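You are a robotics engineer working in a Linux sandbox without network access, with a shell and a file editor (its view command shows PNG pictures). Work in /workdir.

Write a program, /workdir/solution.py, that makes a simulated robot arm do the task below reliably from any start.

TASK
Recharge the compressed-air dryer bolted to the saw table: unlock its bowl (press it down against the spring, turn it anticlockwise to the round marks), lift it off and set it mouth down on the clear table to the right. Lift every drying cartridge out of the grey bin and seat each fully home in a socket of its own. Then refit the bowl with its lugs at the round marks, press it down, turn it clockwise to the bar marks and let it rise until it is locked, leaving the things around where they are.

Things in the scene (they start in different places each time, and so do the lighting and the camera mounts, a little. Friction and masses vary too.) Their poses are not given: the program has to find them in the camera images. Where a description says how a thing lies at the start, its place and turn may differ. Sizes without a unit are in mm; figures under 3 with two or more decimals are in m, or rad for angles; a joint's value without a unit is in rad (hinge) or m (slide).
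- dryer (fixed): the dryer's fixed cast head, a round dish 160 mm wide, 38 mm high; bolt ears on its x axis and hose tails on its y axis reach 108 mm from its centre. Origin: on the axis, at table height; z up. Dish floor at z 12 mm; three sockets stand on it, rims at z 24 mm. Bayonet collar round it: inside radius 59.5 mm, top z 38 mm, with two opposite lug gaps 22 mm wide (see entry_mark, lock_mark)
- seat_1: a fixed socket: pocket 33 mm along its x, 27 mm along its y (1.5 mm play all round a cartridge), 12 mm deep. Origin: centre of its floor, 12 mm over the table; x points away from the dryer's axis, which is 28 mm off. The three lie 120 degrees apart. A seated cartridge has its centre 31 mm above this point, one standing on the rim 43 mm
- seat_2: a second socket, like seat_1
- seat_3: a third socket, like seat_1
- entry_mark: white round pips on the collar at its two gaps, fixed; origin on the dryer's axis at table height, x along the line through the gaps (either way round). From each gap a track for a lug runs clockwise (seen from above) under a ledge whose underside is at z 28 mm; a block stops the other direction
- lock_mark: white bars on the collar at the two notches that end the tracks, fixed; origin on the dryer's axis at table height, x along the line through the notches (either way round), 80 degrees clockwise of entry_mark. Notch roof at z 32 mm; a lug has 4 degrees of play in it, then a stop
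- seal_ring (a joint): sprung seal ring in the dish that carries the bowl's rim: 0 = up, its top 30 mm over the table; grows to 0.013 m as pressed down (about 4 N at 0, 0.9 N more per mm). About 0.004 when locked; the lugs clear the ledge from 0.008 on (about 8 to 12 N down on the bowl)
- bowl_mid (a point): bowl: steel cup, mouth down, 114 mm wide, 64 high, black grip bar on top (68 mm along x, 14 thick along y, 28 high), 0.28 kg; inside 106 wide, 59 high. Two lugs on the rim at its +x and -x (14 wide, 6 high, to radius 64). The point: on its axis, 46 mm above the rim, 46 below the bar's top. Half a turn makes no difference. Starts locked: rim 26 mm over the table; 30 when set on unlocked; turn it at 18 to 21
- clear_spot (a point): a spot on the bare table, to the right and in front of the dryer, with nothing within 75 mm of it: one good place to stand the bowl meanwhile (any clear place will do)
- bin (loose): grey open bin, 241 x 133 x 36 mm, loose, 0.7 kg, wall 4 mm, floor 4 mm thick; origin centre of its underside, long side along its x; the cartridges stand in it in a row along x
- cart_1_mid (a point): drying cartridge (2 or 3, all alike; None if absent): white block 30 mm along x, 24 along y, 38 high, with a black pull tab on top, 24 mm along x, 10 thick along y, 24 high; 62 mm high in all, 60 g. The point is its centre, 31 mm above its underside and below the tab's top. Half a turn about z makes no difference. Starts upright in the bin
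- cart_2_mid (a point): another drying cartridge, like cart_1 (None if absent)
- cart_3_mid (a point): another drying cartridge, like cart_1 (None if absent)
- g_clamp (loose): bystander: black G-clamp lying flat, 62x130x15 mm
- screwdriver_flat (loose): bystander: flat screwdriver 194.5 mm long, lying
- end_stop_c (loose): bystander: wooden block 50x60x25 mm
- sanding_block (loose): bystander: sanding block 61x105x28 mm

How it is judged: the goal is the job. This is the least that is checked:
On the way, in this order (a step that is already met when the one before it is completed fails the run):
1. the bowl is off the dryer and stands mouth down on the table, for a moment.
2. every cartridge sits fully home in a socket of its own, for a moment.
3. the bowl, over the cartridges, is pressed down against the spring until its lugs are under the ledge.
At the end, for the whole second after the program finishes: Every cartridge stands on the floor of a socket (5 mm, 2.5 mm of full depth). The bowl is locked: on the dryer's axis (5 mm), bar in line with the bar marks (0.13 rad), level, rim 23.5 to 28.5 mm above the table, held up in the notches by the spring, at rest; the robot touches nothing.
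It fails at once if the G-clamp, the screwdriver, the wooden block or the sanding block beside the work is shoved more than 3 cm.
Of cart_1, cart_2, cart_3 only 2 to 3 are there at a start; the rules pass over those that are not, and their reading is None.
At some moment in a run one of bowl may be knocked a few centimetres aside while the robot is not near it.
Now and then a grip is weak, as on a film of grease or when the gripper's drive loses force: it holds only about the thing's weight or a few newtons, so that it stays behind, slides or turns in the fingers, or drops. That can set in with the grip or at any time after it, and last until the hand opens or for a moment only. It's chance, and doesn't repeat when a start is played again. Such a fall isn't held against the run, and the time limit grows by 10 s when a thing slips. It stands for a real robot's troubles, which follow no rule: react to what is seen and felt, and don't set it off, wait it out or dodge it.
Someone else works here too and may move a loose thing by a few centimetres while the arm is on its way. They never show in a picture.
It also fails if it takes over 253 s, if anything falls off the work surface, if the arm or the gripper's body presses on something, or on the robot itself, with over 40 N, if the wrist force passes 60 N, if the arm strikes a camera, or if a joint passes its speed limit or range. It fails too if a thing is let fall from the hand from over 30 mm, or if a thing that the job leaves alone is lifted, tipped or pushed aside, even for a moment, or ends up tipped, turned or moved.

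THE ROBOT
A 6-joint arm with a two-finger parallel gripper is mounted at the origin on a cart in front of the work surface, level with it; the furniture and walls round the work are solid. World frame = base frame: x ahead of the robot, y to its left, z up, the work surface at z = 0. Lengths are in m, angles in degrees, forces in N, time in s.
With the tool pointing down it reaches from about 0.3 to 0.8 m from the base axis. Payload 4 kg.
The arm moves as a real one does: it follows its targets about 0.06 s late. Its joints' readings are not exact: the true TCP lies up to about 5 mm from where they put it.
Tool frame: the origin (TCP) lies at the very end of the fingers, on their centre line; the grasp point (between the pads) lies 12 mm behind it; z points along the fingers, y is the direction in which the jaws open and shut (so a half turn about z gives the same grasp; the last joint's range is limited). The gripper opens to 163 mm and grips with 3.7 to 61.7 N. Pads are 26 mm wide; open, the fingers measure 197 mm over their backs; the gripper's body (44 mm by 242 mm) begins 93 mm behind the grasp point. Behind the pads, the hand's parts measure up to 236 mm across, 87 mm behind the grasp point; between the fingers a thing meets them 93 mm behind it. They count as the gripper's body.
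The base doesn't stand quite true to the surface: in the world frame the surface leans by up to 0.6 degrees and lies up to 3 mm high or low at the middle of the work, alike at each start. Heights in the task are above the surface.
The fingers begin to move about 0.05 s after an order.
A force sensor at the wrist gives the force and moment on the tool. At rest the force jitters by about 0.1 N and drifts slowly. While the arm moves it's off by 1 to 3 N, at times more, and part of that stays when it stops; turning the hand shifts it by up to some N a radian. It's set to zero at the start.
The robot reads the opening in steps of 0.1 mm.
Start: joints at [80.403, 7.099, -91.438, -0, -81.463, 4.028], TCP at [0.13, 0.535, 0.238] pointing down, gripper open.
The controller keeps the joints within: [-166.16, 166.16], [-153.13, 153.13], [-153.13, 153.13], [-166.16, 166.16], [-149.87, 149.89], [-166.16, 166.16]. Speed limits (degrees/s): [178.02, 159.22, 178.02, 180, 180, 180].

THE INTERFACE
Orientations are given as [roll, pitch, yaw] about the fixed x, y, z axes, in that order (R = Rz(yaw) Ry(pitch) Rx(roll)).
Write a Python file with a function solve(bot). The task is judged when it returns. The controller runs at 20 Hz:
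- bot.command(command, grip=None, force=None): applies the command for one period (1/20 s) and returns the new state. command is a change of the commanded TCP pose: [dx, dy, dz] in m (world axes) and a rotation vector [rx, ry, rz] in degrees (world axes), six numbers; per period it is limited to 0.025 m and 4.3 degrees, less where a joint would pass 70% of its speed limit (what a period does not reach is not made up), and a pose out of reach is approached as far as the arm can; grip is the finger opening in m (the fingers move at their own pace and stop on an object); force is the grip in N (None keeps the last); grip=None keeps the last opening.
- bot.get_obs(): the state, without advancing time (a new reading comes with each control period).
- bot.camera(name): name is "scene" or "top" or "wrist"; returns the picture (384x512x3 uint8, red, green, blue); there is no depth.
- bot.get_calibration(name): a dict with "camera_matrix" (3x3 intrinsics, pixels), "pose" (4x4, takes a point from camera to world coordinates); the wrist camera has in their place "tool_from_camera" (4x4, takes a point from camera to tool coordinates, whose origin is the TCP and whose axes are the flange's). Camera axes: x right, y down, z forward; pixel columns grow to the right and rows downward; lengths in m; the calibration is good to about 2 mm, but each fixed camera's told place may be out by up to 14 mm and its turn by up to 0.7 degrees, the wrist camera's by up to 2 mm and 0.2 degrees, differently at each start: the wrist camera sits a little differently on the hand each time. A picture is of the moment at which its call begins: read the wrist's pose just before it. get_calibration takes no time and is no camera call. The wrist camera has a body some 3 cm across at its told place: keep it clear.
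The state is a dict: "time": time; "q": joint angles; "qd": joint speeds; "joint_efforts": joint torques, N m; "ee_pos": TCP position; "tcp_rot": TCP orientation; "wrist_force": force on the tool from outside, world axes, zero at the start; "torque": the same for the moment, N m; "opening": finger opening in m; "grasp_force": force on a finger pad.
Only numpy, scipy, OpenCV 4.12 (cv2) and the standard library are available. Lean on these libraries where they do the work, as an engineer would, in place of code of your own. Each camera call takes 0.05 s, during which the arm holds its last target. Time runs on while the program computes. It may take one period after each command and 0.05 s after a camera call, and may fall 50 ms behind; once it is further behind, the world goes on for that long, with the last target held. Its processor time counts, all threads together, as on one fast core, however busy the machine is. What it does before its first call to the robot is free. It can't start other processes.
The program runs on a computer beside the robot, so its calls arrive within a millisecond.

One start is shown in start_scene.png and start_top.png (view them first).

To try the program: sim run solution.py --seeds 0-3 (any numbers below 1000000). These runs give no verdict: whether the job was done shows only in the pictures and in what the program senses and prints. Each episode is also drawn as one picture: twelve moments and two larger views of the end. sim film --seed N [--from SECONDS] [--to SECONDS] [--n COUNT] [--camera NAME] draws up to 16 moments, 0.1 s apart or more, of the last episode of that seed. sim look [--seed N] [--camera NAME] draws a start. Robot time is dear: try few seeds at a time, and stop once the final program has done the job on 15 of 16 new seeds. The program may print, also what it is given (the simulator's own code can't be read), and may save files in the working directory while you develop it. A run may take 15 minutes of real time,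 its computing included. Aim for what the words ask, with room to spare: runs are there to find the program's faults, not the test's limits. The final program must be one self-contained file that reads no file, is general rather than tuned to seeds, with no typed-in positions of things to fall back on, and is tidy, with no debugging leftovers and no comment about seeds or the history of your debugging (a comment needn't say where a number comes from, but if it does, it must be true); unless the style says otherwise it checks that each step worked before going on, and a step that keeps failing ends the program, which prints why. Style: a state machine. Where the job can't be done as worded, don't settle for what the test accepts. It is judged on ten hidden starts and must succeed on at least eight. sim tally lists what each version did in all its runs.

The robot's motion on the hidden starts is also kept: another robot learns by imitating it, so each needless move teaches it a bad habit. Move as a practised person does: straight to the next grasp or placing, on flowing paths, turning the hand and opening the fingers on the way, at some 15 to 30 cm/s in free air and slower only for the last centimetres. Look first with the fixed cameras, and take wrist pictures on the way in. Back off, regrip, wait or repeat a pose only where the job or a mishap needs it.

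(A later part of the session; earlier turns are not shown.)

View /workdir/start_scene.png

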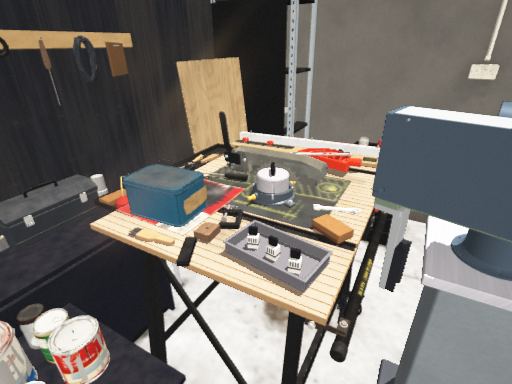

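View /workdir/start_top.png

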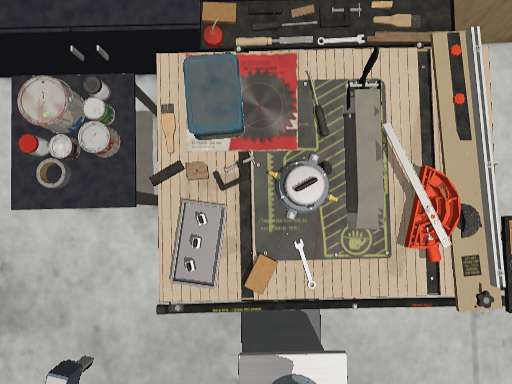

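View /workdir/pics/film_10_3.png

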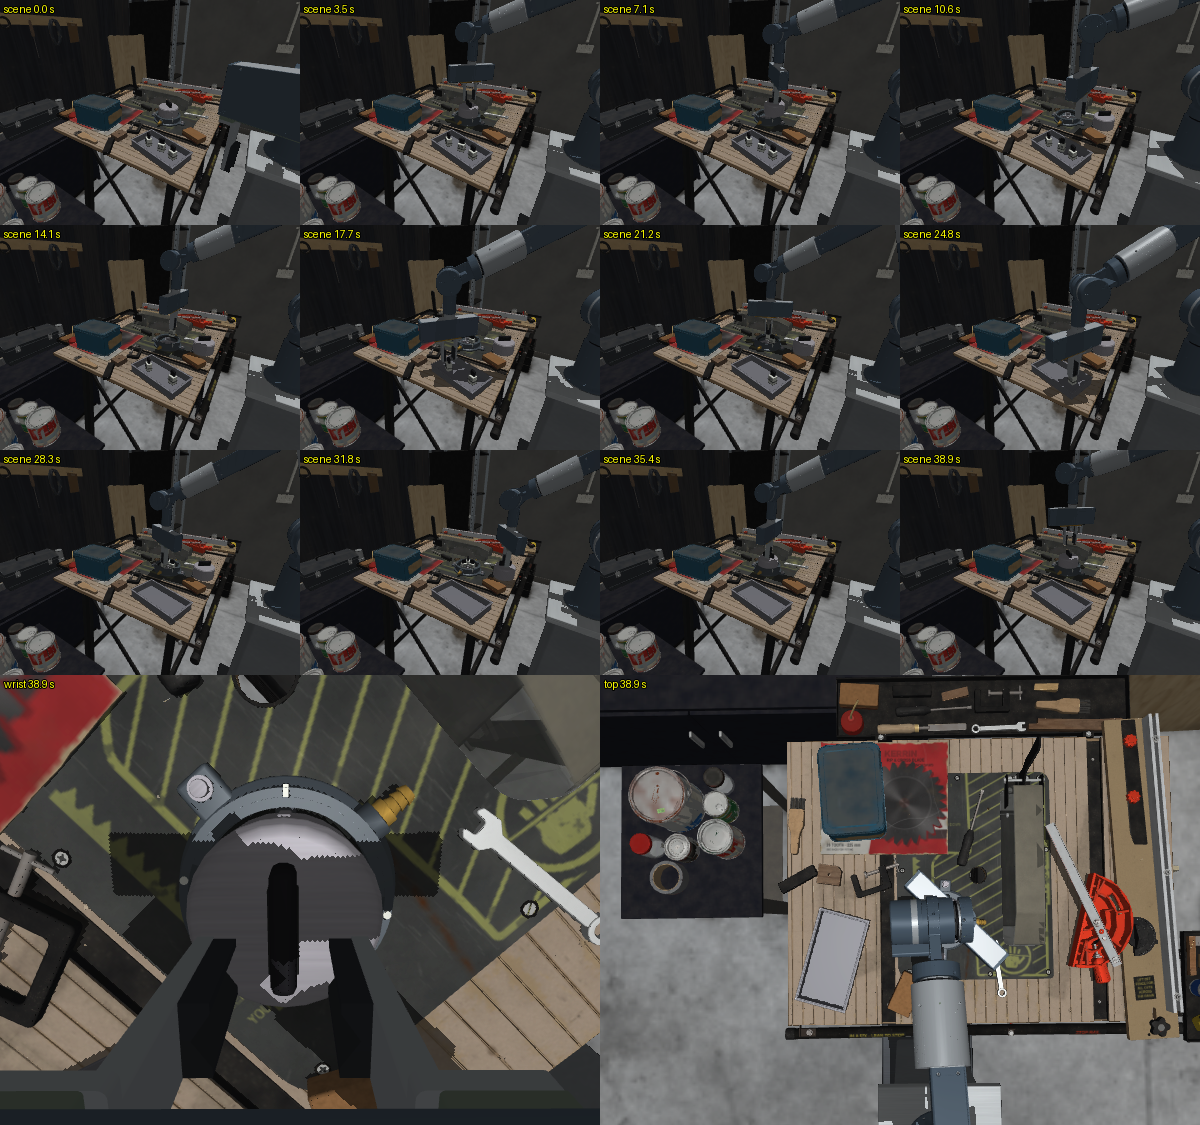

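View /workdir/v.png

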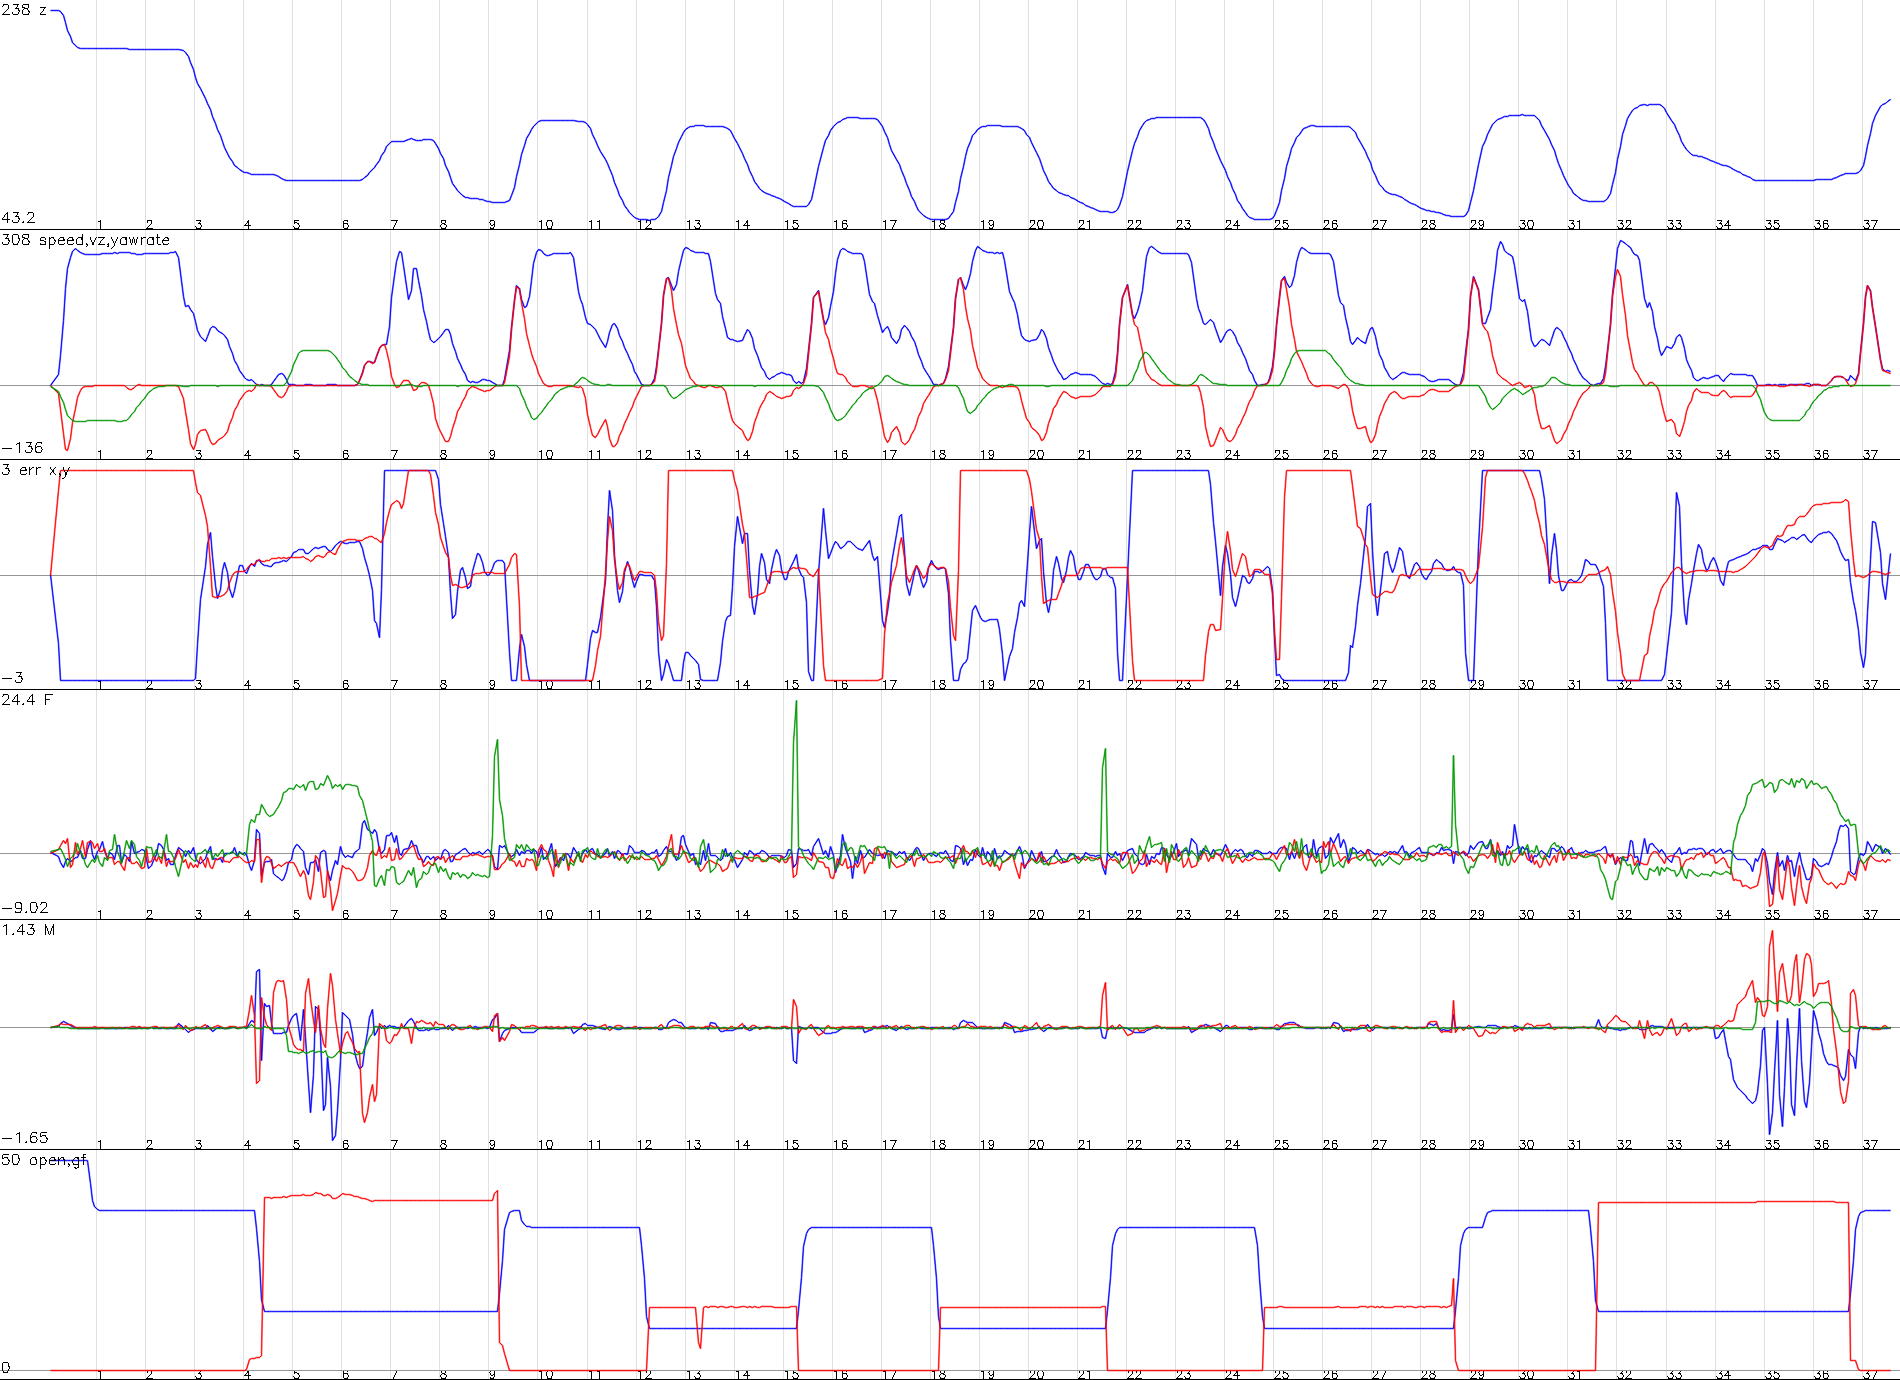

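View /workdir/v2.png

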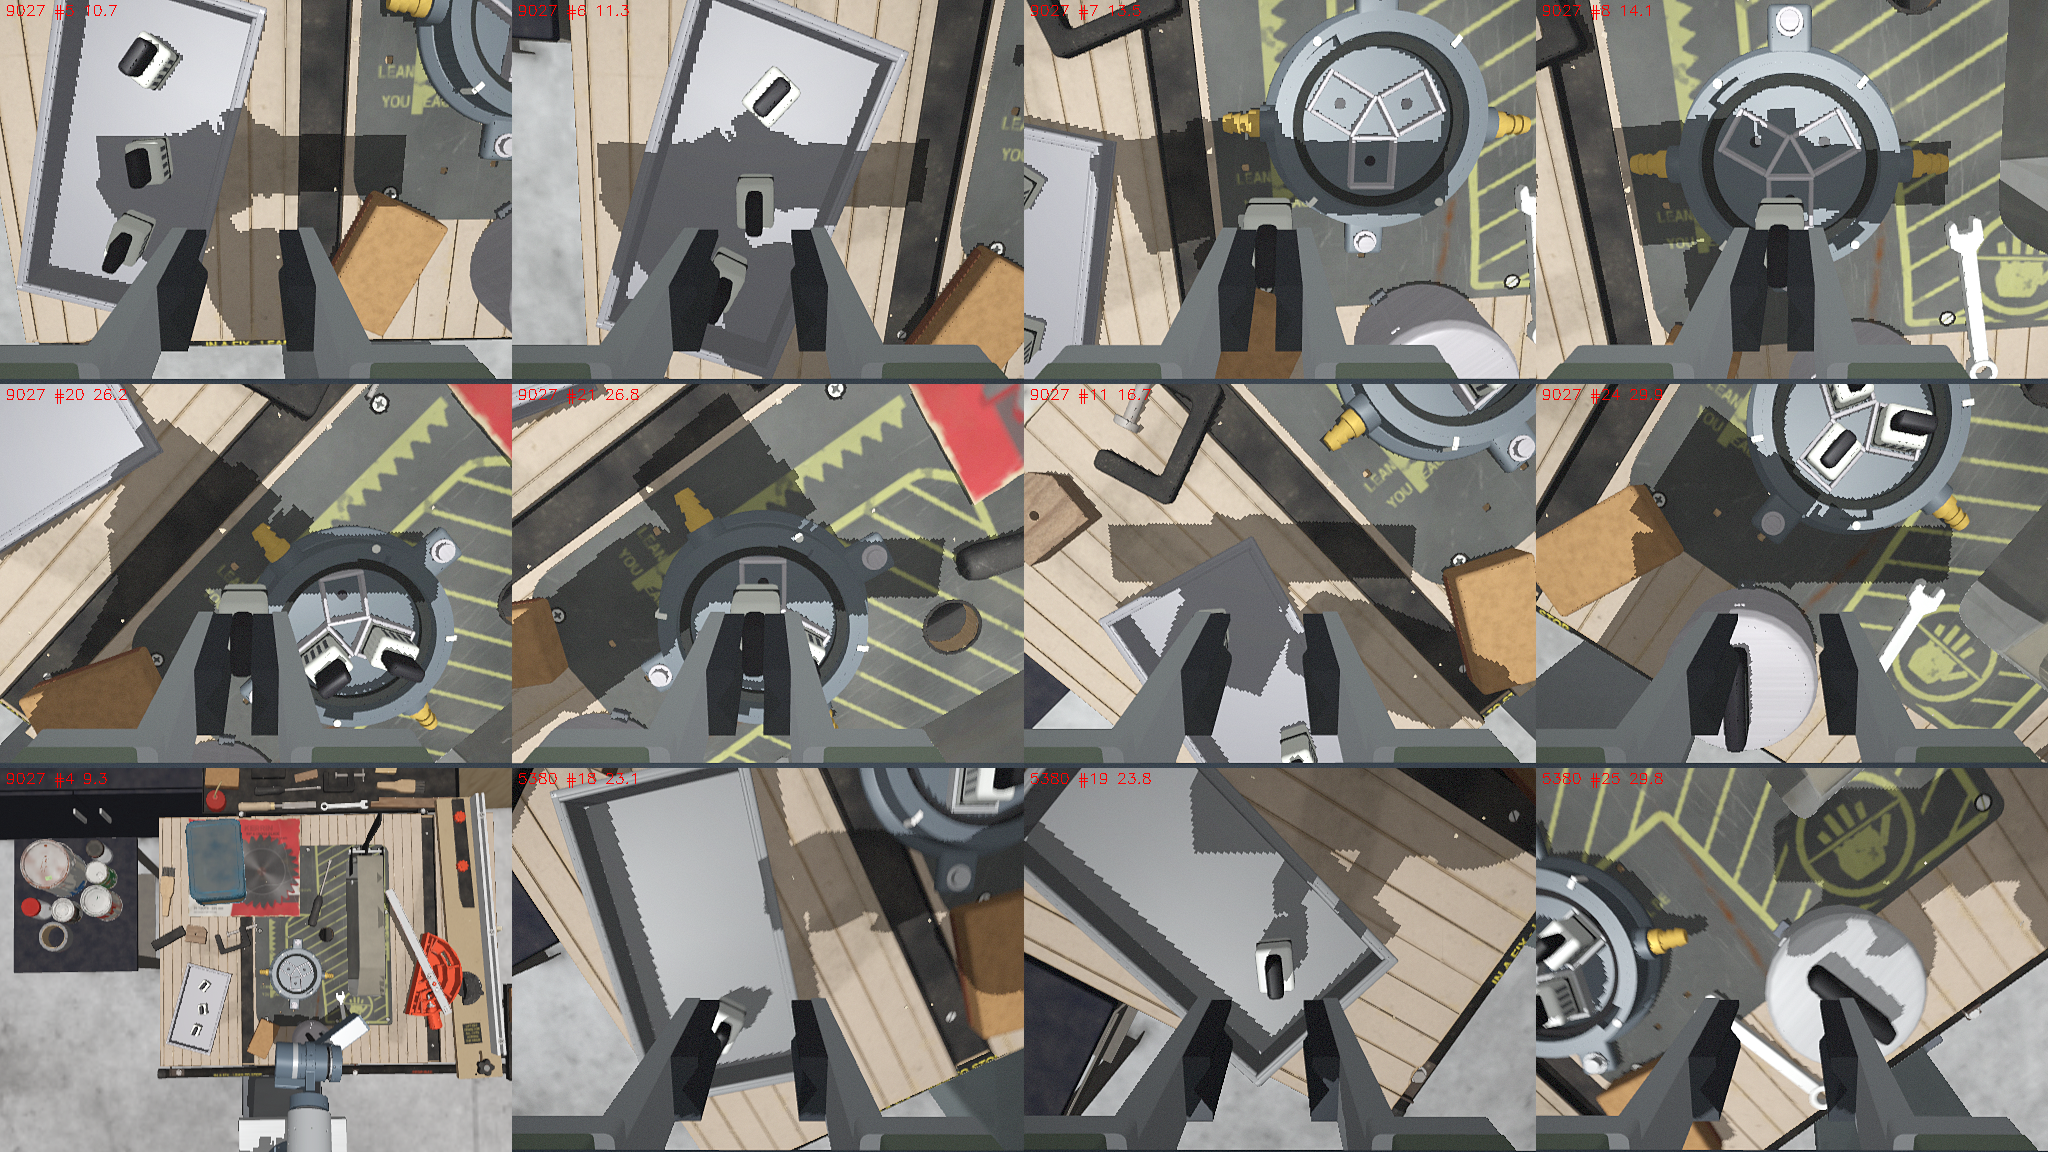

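```bash
cd /workdir; python3 tr.py 9027 13.1 13.45; python3 tr.py 9027 28.0 28.75; cat > m.py <<'E'
from dev.u import *
import time,re
out=[]
for k in ('9027','5380','5076','3847'):
    d=pickle.load(open(f'data/run_{k}.pkl','rb'))
    for n in d['notes']:
        if ' held ' not in n: continue
        i=int(re.search(r'#(\d+)',n)[1]); p=d['pics'][i]; bowl=p['obs']['opening']>.012
        v=mkview(p,d['shift']); H=handpose(p['obs']); v.pose=np.linalg.inv(H)@v.pose
        sh=BOWL if bowl else CARTRIDGE; sh=[sh[0],sh[1]._replace(shade=0)]; z=float(n.split('[')[1].split(']')[0].split()[2])/1000+(0 if bowl else .0013)
        held=frame((0,0,z)); t=time.time()
        firm=fit([v],sh,held,(2,.1,.3,.05,.1,.1),(4,2))
        free=fit([v],sh,firm.pose,(5,.1,5,.05,5,.1),(4,2,2))
        starts=[frame((0,0,.012),0,(0,a))@frame((0,0,z-.012-dz)) for dz in (0,.005,.010,.015) for a in (0,-8,8)]
        w=max([fit([v],sh,s,(5,.1,5,.05,5,.1),(5,3,2)) for s in starts],key=lambda m:m.score)
        f=lambda m:'%.2f x%5.1f z%5.1f p%5.1f'%(m.score,m.pose[0,3]*1000,(m.pose[2,3]-z)*1000,tilt_of(m.pose)[1])
        print(k,i,'B' if bowl else 'c',f(firm),'|',f(free),'|',f(w),round(time.time()-t,2))
        if (k,i) in (('9027',7),('9027',8),('5380',15),('9027',15)): out.append(draw(v,sh,w.pose,5,55))
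        if (k,i) in (('9027',27),('5380',3)): out.append(cv2.resize(draw(v,sh,w.pose,2,137),(550,550)))
save('v.png',grid(out,3))
E
python3 m.py
```

View /workdir/v.png

```text
13.12 [502.1 172.2 129.7] err [-2.3 18.6  3.4] v [  70. -280.   20.] yaw -3.0 F [-0.4 -1.3 -0.8] [-0.02  0.01 -0.01] op 9.9 15.0
13.17 [505.7 158.4 130.2] err [-2.4 18.3  3.5] v [  71. -276.   11.] yaw -3.2 F [-0.  -0.7 -1.1] [-0.01  0.01 -0.  ] op 9.9 15.0
13.22 [509.3 144.8 130.5] err [-2.4 18.2  3.5] v [  72. -274.    5.] yaw -3.2 F [-1.8 -0.8 -0.7] [-0.02  0.   -0.01] op 9.9 15.0
13.27 [512.8 131.1 130.5] err [-2.5 18.1  3.4] v [  70. -273.    1.] yaw -3.3 F [-1.5 -2.2 -2.2] [-0.    0.01 -0.  ] op 9.9 6.5
13.32 [516.  117.4 130.5] err [-3.  17.9  3.4] v [  64. -275.    0.] yaw -3.3 F [-1.7 -2.8  1. ] [-0.01 -0.   -0.01] op 9.9 5.1
13.37 [518.8 103.6 130.3] err [-3.8 17.6  3.1] v [  56. -276.   -5.] yaw -3.3 F [ 0.5 -2.3  2.1] [-0.01  0.01 -0.  ] op 9.9 15.0
13.42 [521.7  89.9 130. ] err [-4.5 17.4  2.9] v [  58. -274.   -5.] yaw -3.3 F [-1.1 -1.7  0.3] [-0.    0.02 -0.01] op 9.9 15.0
28.02 [592.    9.5  54. ] err [0.  0.2 2. ] v [ -4.  -0. -23.] yaw 56.4 F [ 0.2 -0.3 -1.3] [-0.  0. -0.] op 9.9 15.0
28.07 [591.8   9.5  53. ] err [-0.1  0.2  1.5] v [ -3.  -0. -21.] yaw 56.4 F [ 0.2 -0.3 -1.2] [ 0.01  0.01 -0.01] op 9.9 15.0
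28.12 [591.8   9.5  52.1] err [-0.1  0.2  1.3] v [ -1.  -0. -17.] yaw 56.4 F [ 0.1 -0.7 -1.1] [ 0.01  0.01 -0.  ] op 9.9 15.0
28.17 [591.9   9.5  51.6] err [-0.   0.2  1.3] v [  2.   0. -11.] yaw 56.4 F [0.2 0.  0.9] [ 0.06  0.08 -0.01] op 9.9 15.0
28.22 [592.    9.5  51.1] err [0.1 0.2 1.4] v [ 3.  0. -9.] yaw 56.5 F [-0.1 -0.1  1. ] [ 0.05  0.09 -0.  ] op 9.9 15.0
28.27 [592.3   9.5  50.7] err [0.3 0.2 1.6] v [ 5.  0. -8.] yaw 56.5 F [-0.4 -0.4  1.2] [0.04 0.09 0.  ] op 9.9 15.0
28.32 [592.4   9.5  50.3] err [0.4 0.2 1.8] v [ 2.  0. -9.] yaw 56.5 F [ 0.1 -0.   0.9] [0.06 0.09 0.  ] op 9.9 15.0
28.37 [592.3   9.5  49.7] err [0.4 0.2 1.8] v [ -1.  -0. -11.] yaw 56.5 F [-0.  -0.1  1.4] [ 0.   -0.   -0.01] op 9.9 15.0
28.42 [592.2   9.5  49.1] err [0.3 0.2 1.8] v [ -1.  -0. -13.] yaw 56.5 F [ 0.9 -0.2  1.4] [-0.04 -0.07 -0.01] op 9.9 15.0
28.47 [592.1   9.5  48.4] err [0.2 0.2 1.8] v [ -2.  -0. -13.] yaw 56.5 F [ 0.4 -0.   0.7] [-0.03 -0.06  0.  ] op 9.9 15.0
28.52 [592.    9.5  47.8] err [0.1 0.2 1.7] v [ -1.  -0. -13.] yaw 56.5 F [0.6 0.2 1. ] [-0.04 -0.06 -0.01] op 9.9 15.0
28.57 [592.    9.5  47.1] err [0.1 0.2 1.7] v [  0.   0. -13.] yaw 56.5 F [ 0.5 -0.3  0.7] [-0.04 -0.05 -0.01] op 9.9 15.0
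28.62 [592.1   9.5  46.5] err [0.1 0.2 1.6] v [  0.  -0. -13.] yaw 56.5 F [ 0.4 -0.3  1.1] [-0.03 -0.07 -0.  ] op 9.9 15.3
28.67 [592.2   9.5  46.2] err [0.2 0.2 0.3] v [ 2.  0. -5.] yaw 56.5 F [-1.6  0.3 15.6] [ 0.2   0.39 -0.01] op 9.9 21.7
28.72 [592.    9.5  46.1] err [0.1 0.2 0.1] v [-2.  0. -3.] yaw 56.5 F [ 0.3 -0.   4.5] [ 0.01 -0.06 -0.  ] op 14.1 2.3
9027 3 B 0.71 x  0.3 z -0.0 p  0.0 | 0.74 x  0.1 z -0.1 p  0.3 | 0.75 x  0.1 z -0.5 p  0.2 0.08
9027 7 c 0.53 x -0.2 z  0.0 p  0.0 | 0.64 x -0.2 z  0.6 p  1.5 | 0.95 x  0.4 z -8.1 p -1.0 0.08
9027 8 c 0.47 x -0.2 z  0.0 p  0.0 | 0.95 x -1.2 z -1.9 p  3.8 | 0.97 x  1.5 z -3.8 p -0.2 0.09
9027 14 c 0.84 x  0.9 z -0.0 p -0.0 | 0.86 x  0.8 z -1.0 p -0.5 | 0.86 x  0.8 z -1.1 p -0.5 0.12
9027 15 c 0.97 x  0.9 z -0.0 p  0.0 | 1.00 x  0.7 z -1.5 p -0.5 | 0.97 x  0.6 z -1.6 p -0.5 0.12
9027 20 c 0.86 x  1.0 z -0.0 p  0.0 | 0.89 x  0.6 z -2.1 p -0.6 | 0.92 x  0.2 z -3.9 p -1.1 0.11
9027 21 c 0.86 x  1.0 z -0.0 p  0.0 | 0.95 x  0.6 z -2.0 p -0.6 | 0.95 x  0.6 z -2.0 p -0.6 0.1
9027 26 B 0.75 x -0.4 z  0.0 p -0.0 | 0.79 x -0.3 z  0.3 p -0.2 | 0.79 x -0.3 z  0.3 p -0.1 0.08
9027 27 B 0.75 x -0.3 z  0.0 p -0.0 | 0.77 x -0.2 z  0.0 p -0.3 | 0.78 x -0.2 z -0.3 p -0.3 0.08
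5380 3 B 0.83 x  0.5 z -0.0 p  0.0 | 0.82 x  0.4 z -0.4 p  0.2 | 0.82 x  0.4 z -0.5 p  0.2 0.08
5380 7 c 0.95 x  0.9 z -0.0 p -0.0 | 0.95 x  0.8 z -1.1 p -0.6 | 0.95 x  0.8 z -1.2 p -0.6 0.07
5380 8 c 0.95 x  0.9 z -0.0 p -0.0 | 0.92 x  0.7 z -1.6 p -0.7 | 0.97 x  0.2 z -3.6 p -1.2 0.09
5380 14 c 0.79 x  0.4 z  0.0 p -0.0 | 0.87 x  0.8 z -1.1 p -1.1 | 0.90 x  0.4 z -2.8 p -1.6 0.08
5380 15 c 0.82 x  0.4 z  0.0 p -0.0 | 0.87 x  0.7 z -1.2 p -1.1 | 0.90 x  0.3 z -3.0 p -1.6 0.1
5380 21 c 0.89 x  0.7 z  0.0 p -0.0 | 0.92 x  0.7 z -1.1 p -0.7 | 0.92 x -0.1 z -4.9 p -1.7 0.08
5380 22 c 0.97 x  0.6 z  0.0 p -0.0 | 1.00 x  0.7 z -0.5 p -0.5 | 1.00 x  0.7 z -0.5 p -0.4 0.08
5380 27 B 0.78 x -0.2 z -0.0 p -0.0 | 0.79 x  0.1 z -0.3 p -0.3 | 0.83 x  0.0 z -0.5 p -0.4 0.09
5380 28 B 0.78 x -0.1 z -0.0 p -0.0 | 0.81 x  0.1 z -0.5 p -0.4 | 0.84 x  0.1 z -0.8 p -0.5 0.09
5076 3 B 0.76 x  0.3 z -0.0 p  0.0 | 0.79 x  0.2 z -0.2 p  0.1 | 0.78 x  0.2 z -0.2 p  0.1 0.1
5076 7 c 0.94 x  1.5 z -0.0 p -0.0 | 0.97 x  1.4 z -1.0 p -0.6 | 0.97 x  0.9 z -3.0 p -1.1 0.08
5076 8 c 0.86 x  1.3 z -0.0 p  0.0 | 0.92 x  1.2 z -1.0 p -0.4 | 0.92 x  0.8 z -2.8 p -0.9 0.08
5076 14 c 0.91 x  1.1 z  0.0 p -0.0 | 1.00 x  1.2 z -0.8 p -0.7 | 1.00 x  1.2 z -0.9 p -0.7 0.08
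5076 15 c 0.94 x  1.1 z -0.0 p -0.0 | 1.00 x  1.2 z -0.6 p -0.5 | 1.00 x  1.1 z -0.7 p -0.5 0.08
5076 20 c 0.83 x  0.8 z -0.0 p -0.0 | 0.83 x  0.7 z -1.1 p -0.7 | 0.87 x -3.0 z  3.2 p  5.7 0.08
5076 21 c 0.83 x  0.8 z -0.0 p -0.0 | 0.86 x  0.7 z -1.7 p -0.9 | 0.84 x  0.2 z -3.6 p -1.4 0.08
5076 26 B 0.77 x -0.5 z -0.0 p -0.0 | 0.83 x -0.3 z -0.3 p -0.3 | 0.83 x -0.3 z -0.4 p -0.3 0.08
5076 27 B 0.70 x -0.5 z -0.0 p -0.0 | 0.75 x -0.4 z -0.3 p -0.2 | 0.77 x -0.4 z -0.3 p -0.2 0.08
3847 3 B 0.77 x  0.5 z -0.0 p  0.0 | 0.80 x  0.3 z -0.7 p  0.2 | 0.80 x  0.3 z -0.6 p  0.3 0.08
3847 7 c 0.94 x  0.9 z  0.0 p -0.0 | 0.95 x  0.9 z -1.1 p -0.8 | 0.95 x  0.9 z -1.1 p -0.8 0.07
3847 8 c 0.83 x  0.8 z -0.0 p -0.0 | 0.84 x  0.9 z -1.1 p -0.8 | 0.97 x -1.4 z  1.9 p  3.3 0.08
3847 13 c 0.86 x  0.9 z -0.0 p -0.0 | 0.89 x  0.9 z -1.3 p -0.8 | 0.89 x  0.9 z -1.3 p -0.8 0.07
3847 14 c 0.89 x  1.0 z -0.0 p -0.0 | 0.89 x  0.9 z -1.3 p -0.7 | 0.92 x  0.5 z -3.1 p -1.2 0.07
3847 19 c 0.94 x  0.7 z  0.0 p -0.0 | 0.94 x  0.6 z -1.3 p -0.7 | 0.92 x  0.2 z -3.1 p -1.2 0.08
3847 20 c 0.94 x  0.8 z -0.0 p -0.0 | 1.00 x  0.7 z -1.2 p -0.7 | 1.00 x  0.7 z -1.3 p -0.7 0.07
3847 25 B 0.79 x -0.3 z -0.0 p  0.0 | 0.80 x -0.4 z -0.6 p -0.0 | 0.80 x -0.3 z -0.6 p -0.1 0.08
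3847 26 B 0.75 x -0.3 z -0.0 p -0.0 | 0.82 x -0.3 z -1.0 p -0.3 | 0.80 x -0.3 z -1.1 p -0.3 0.08
```

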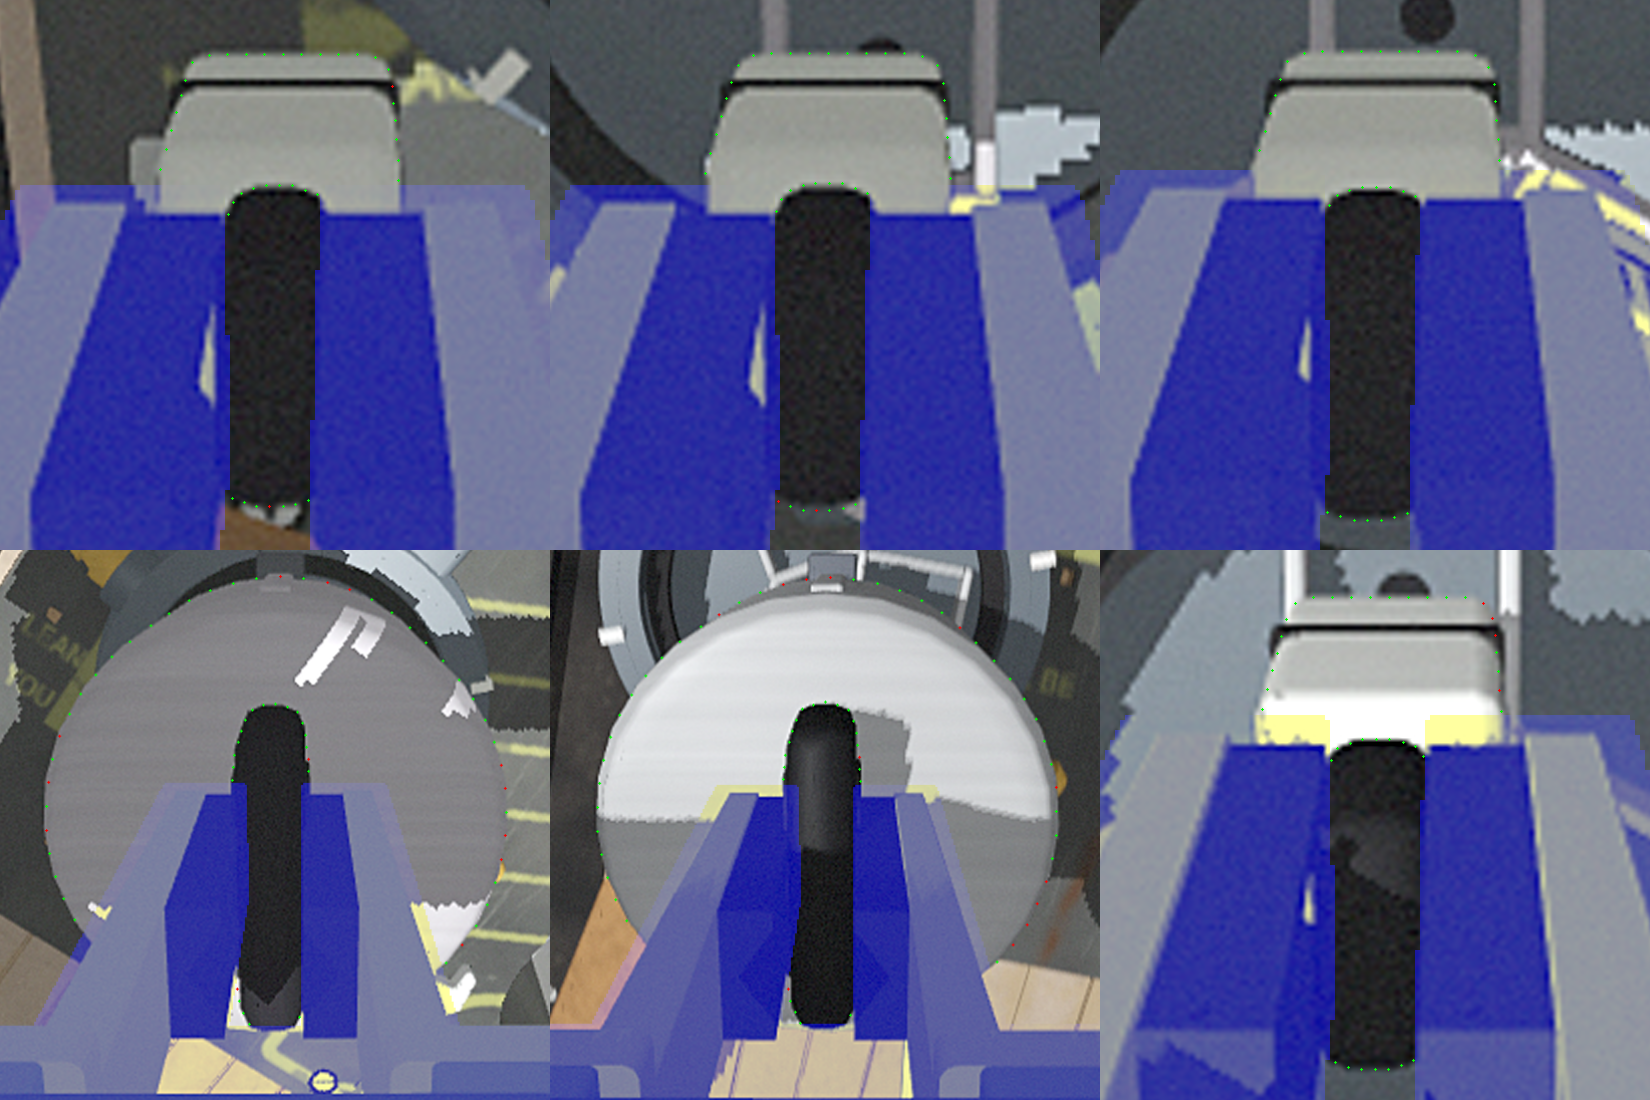

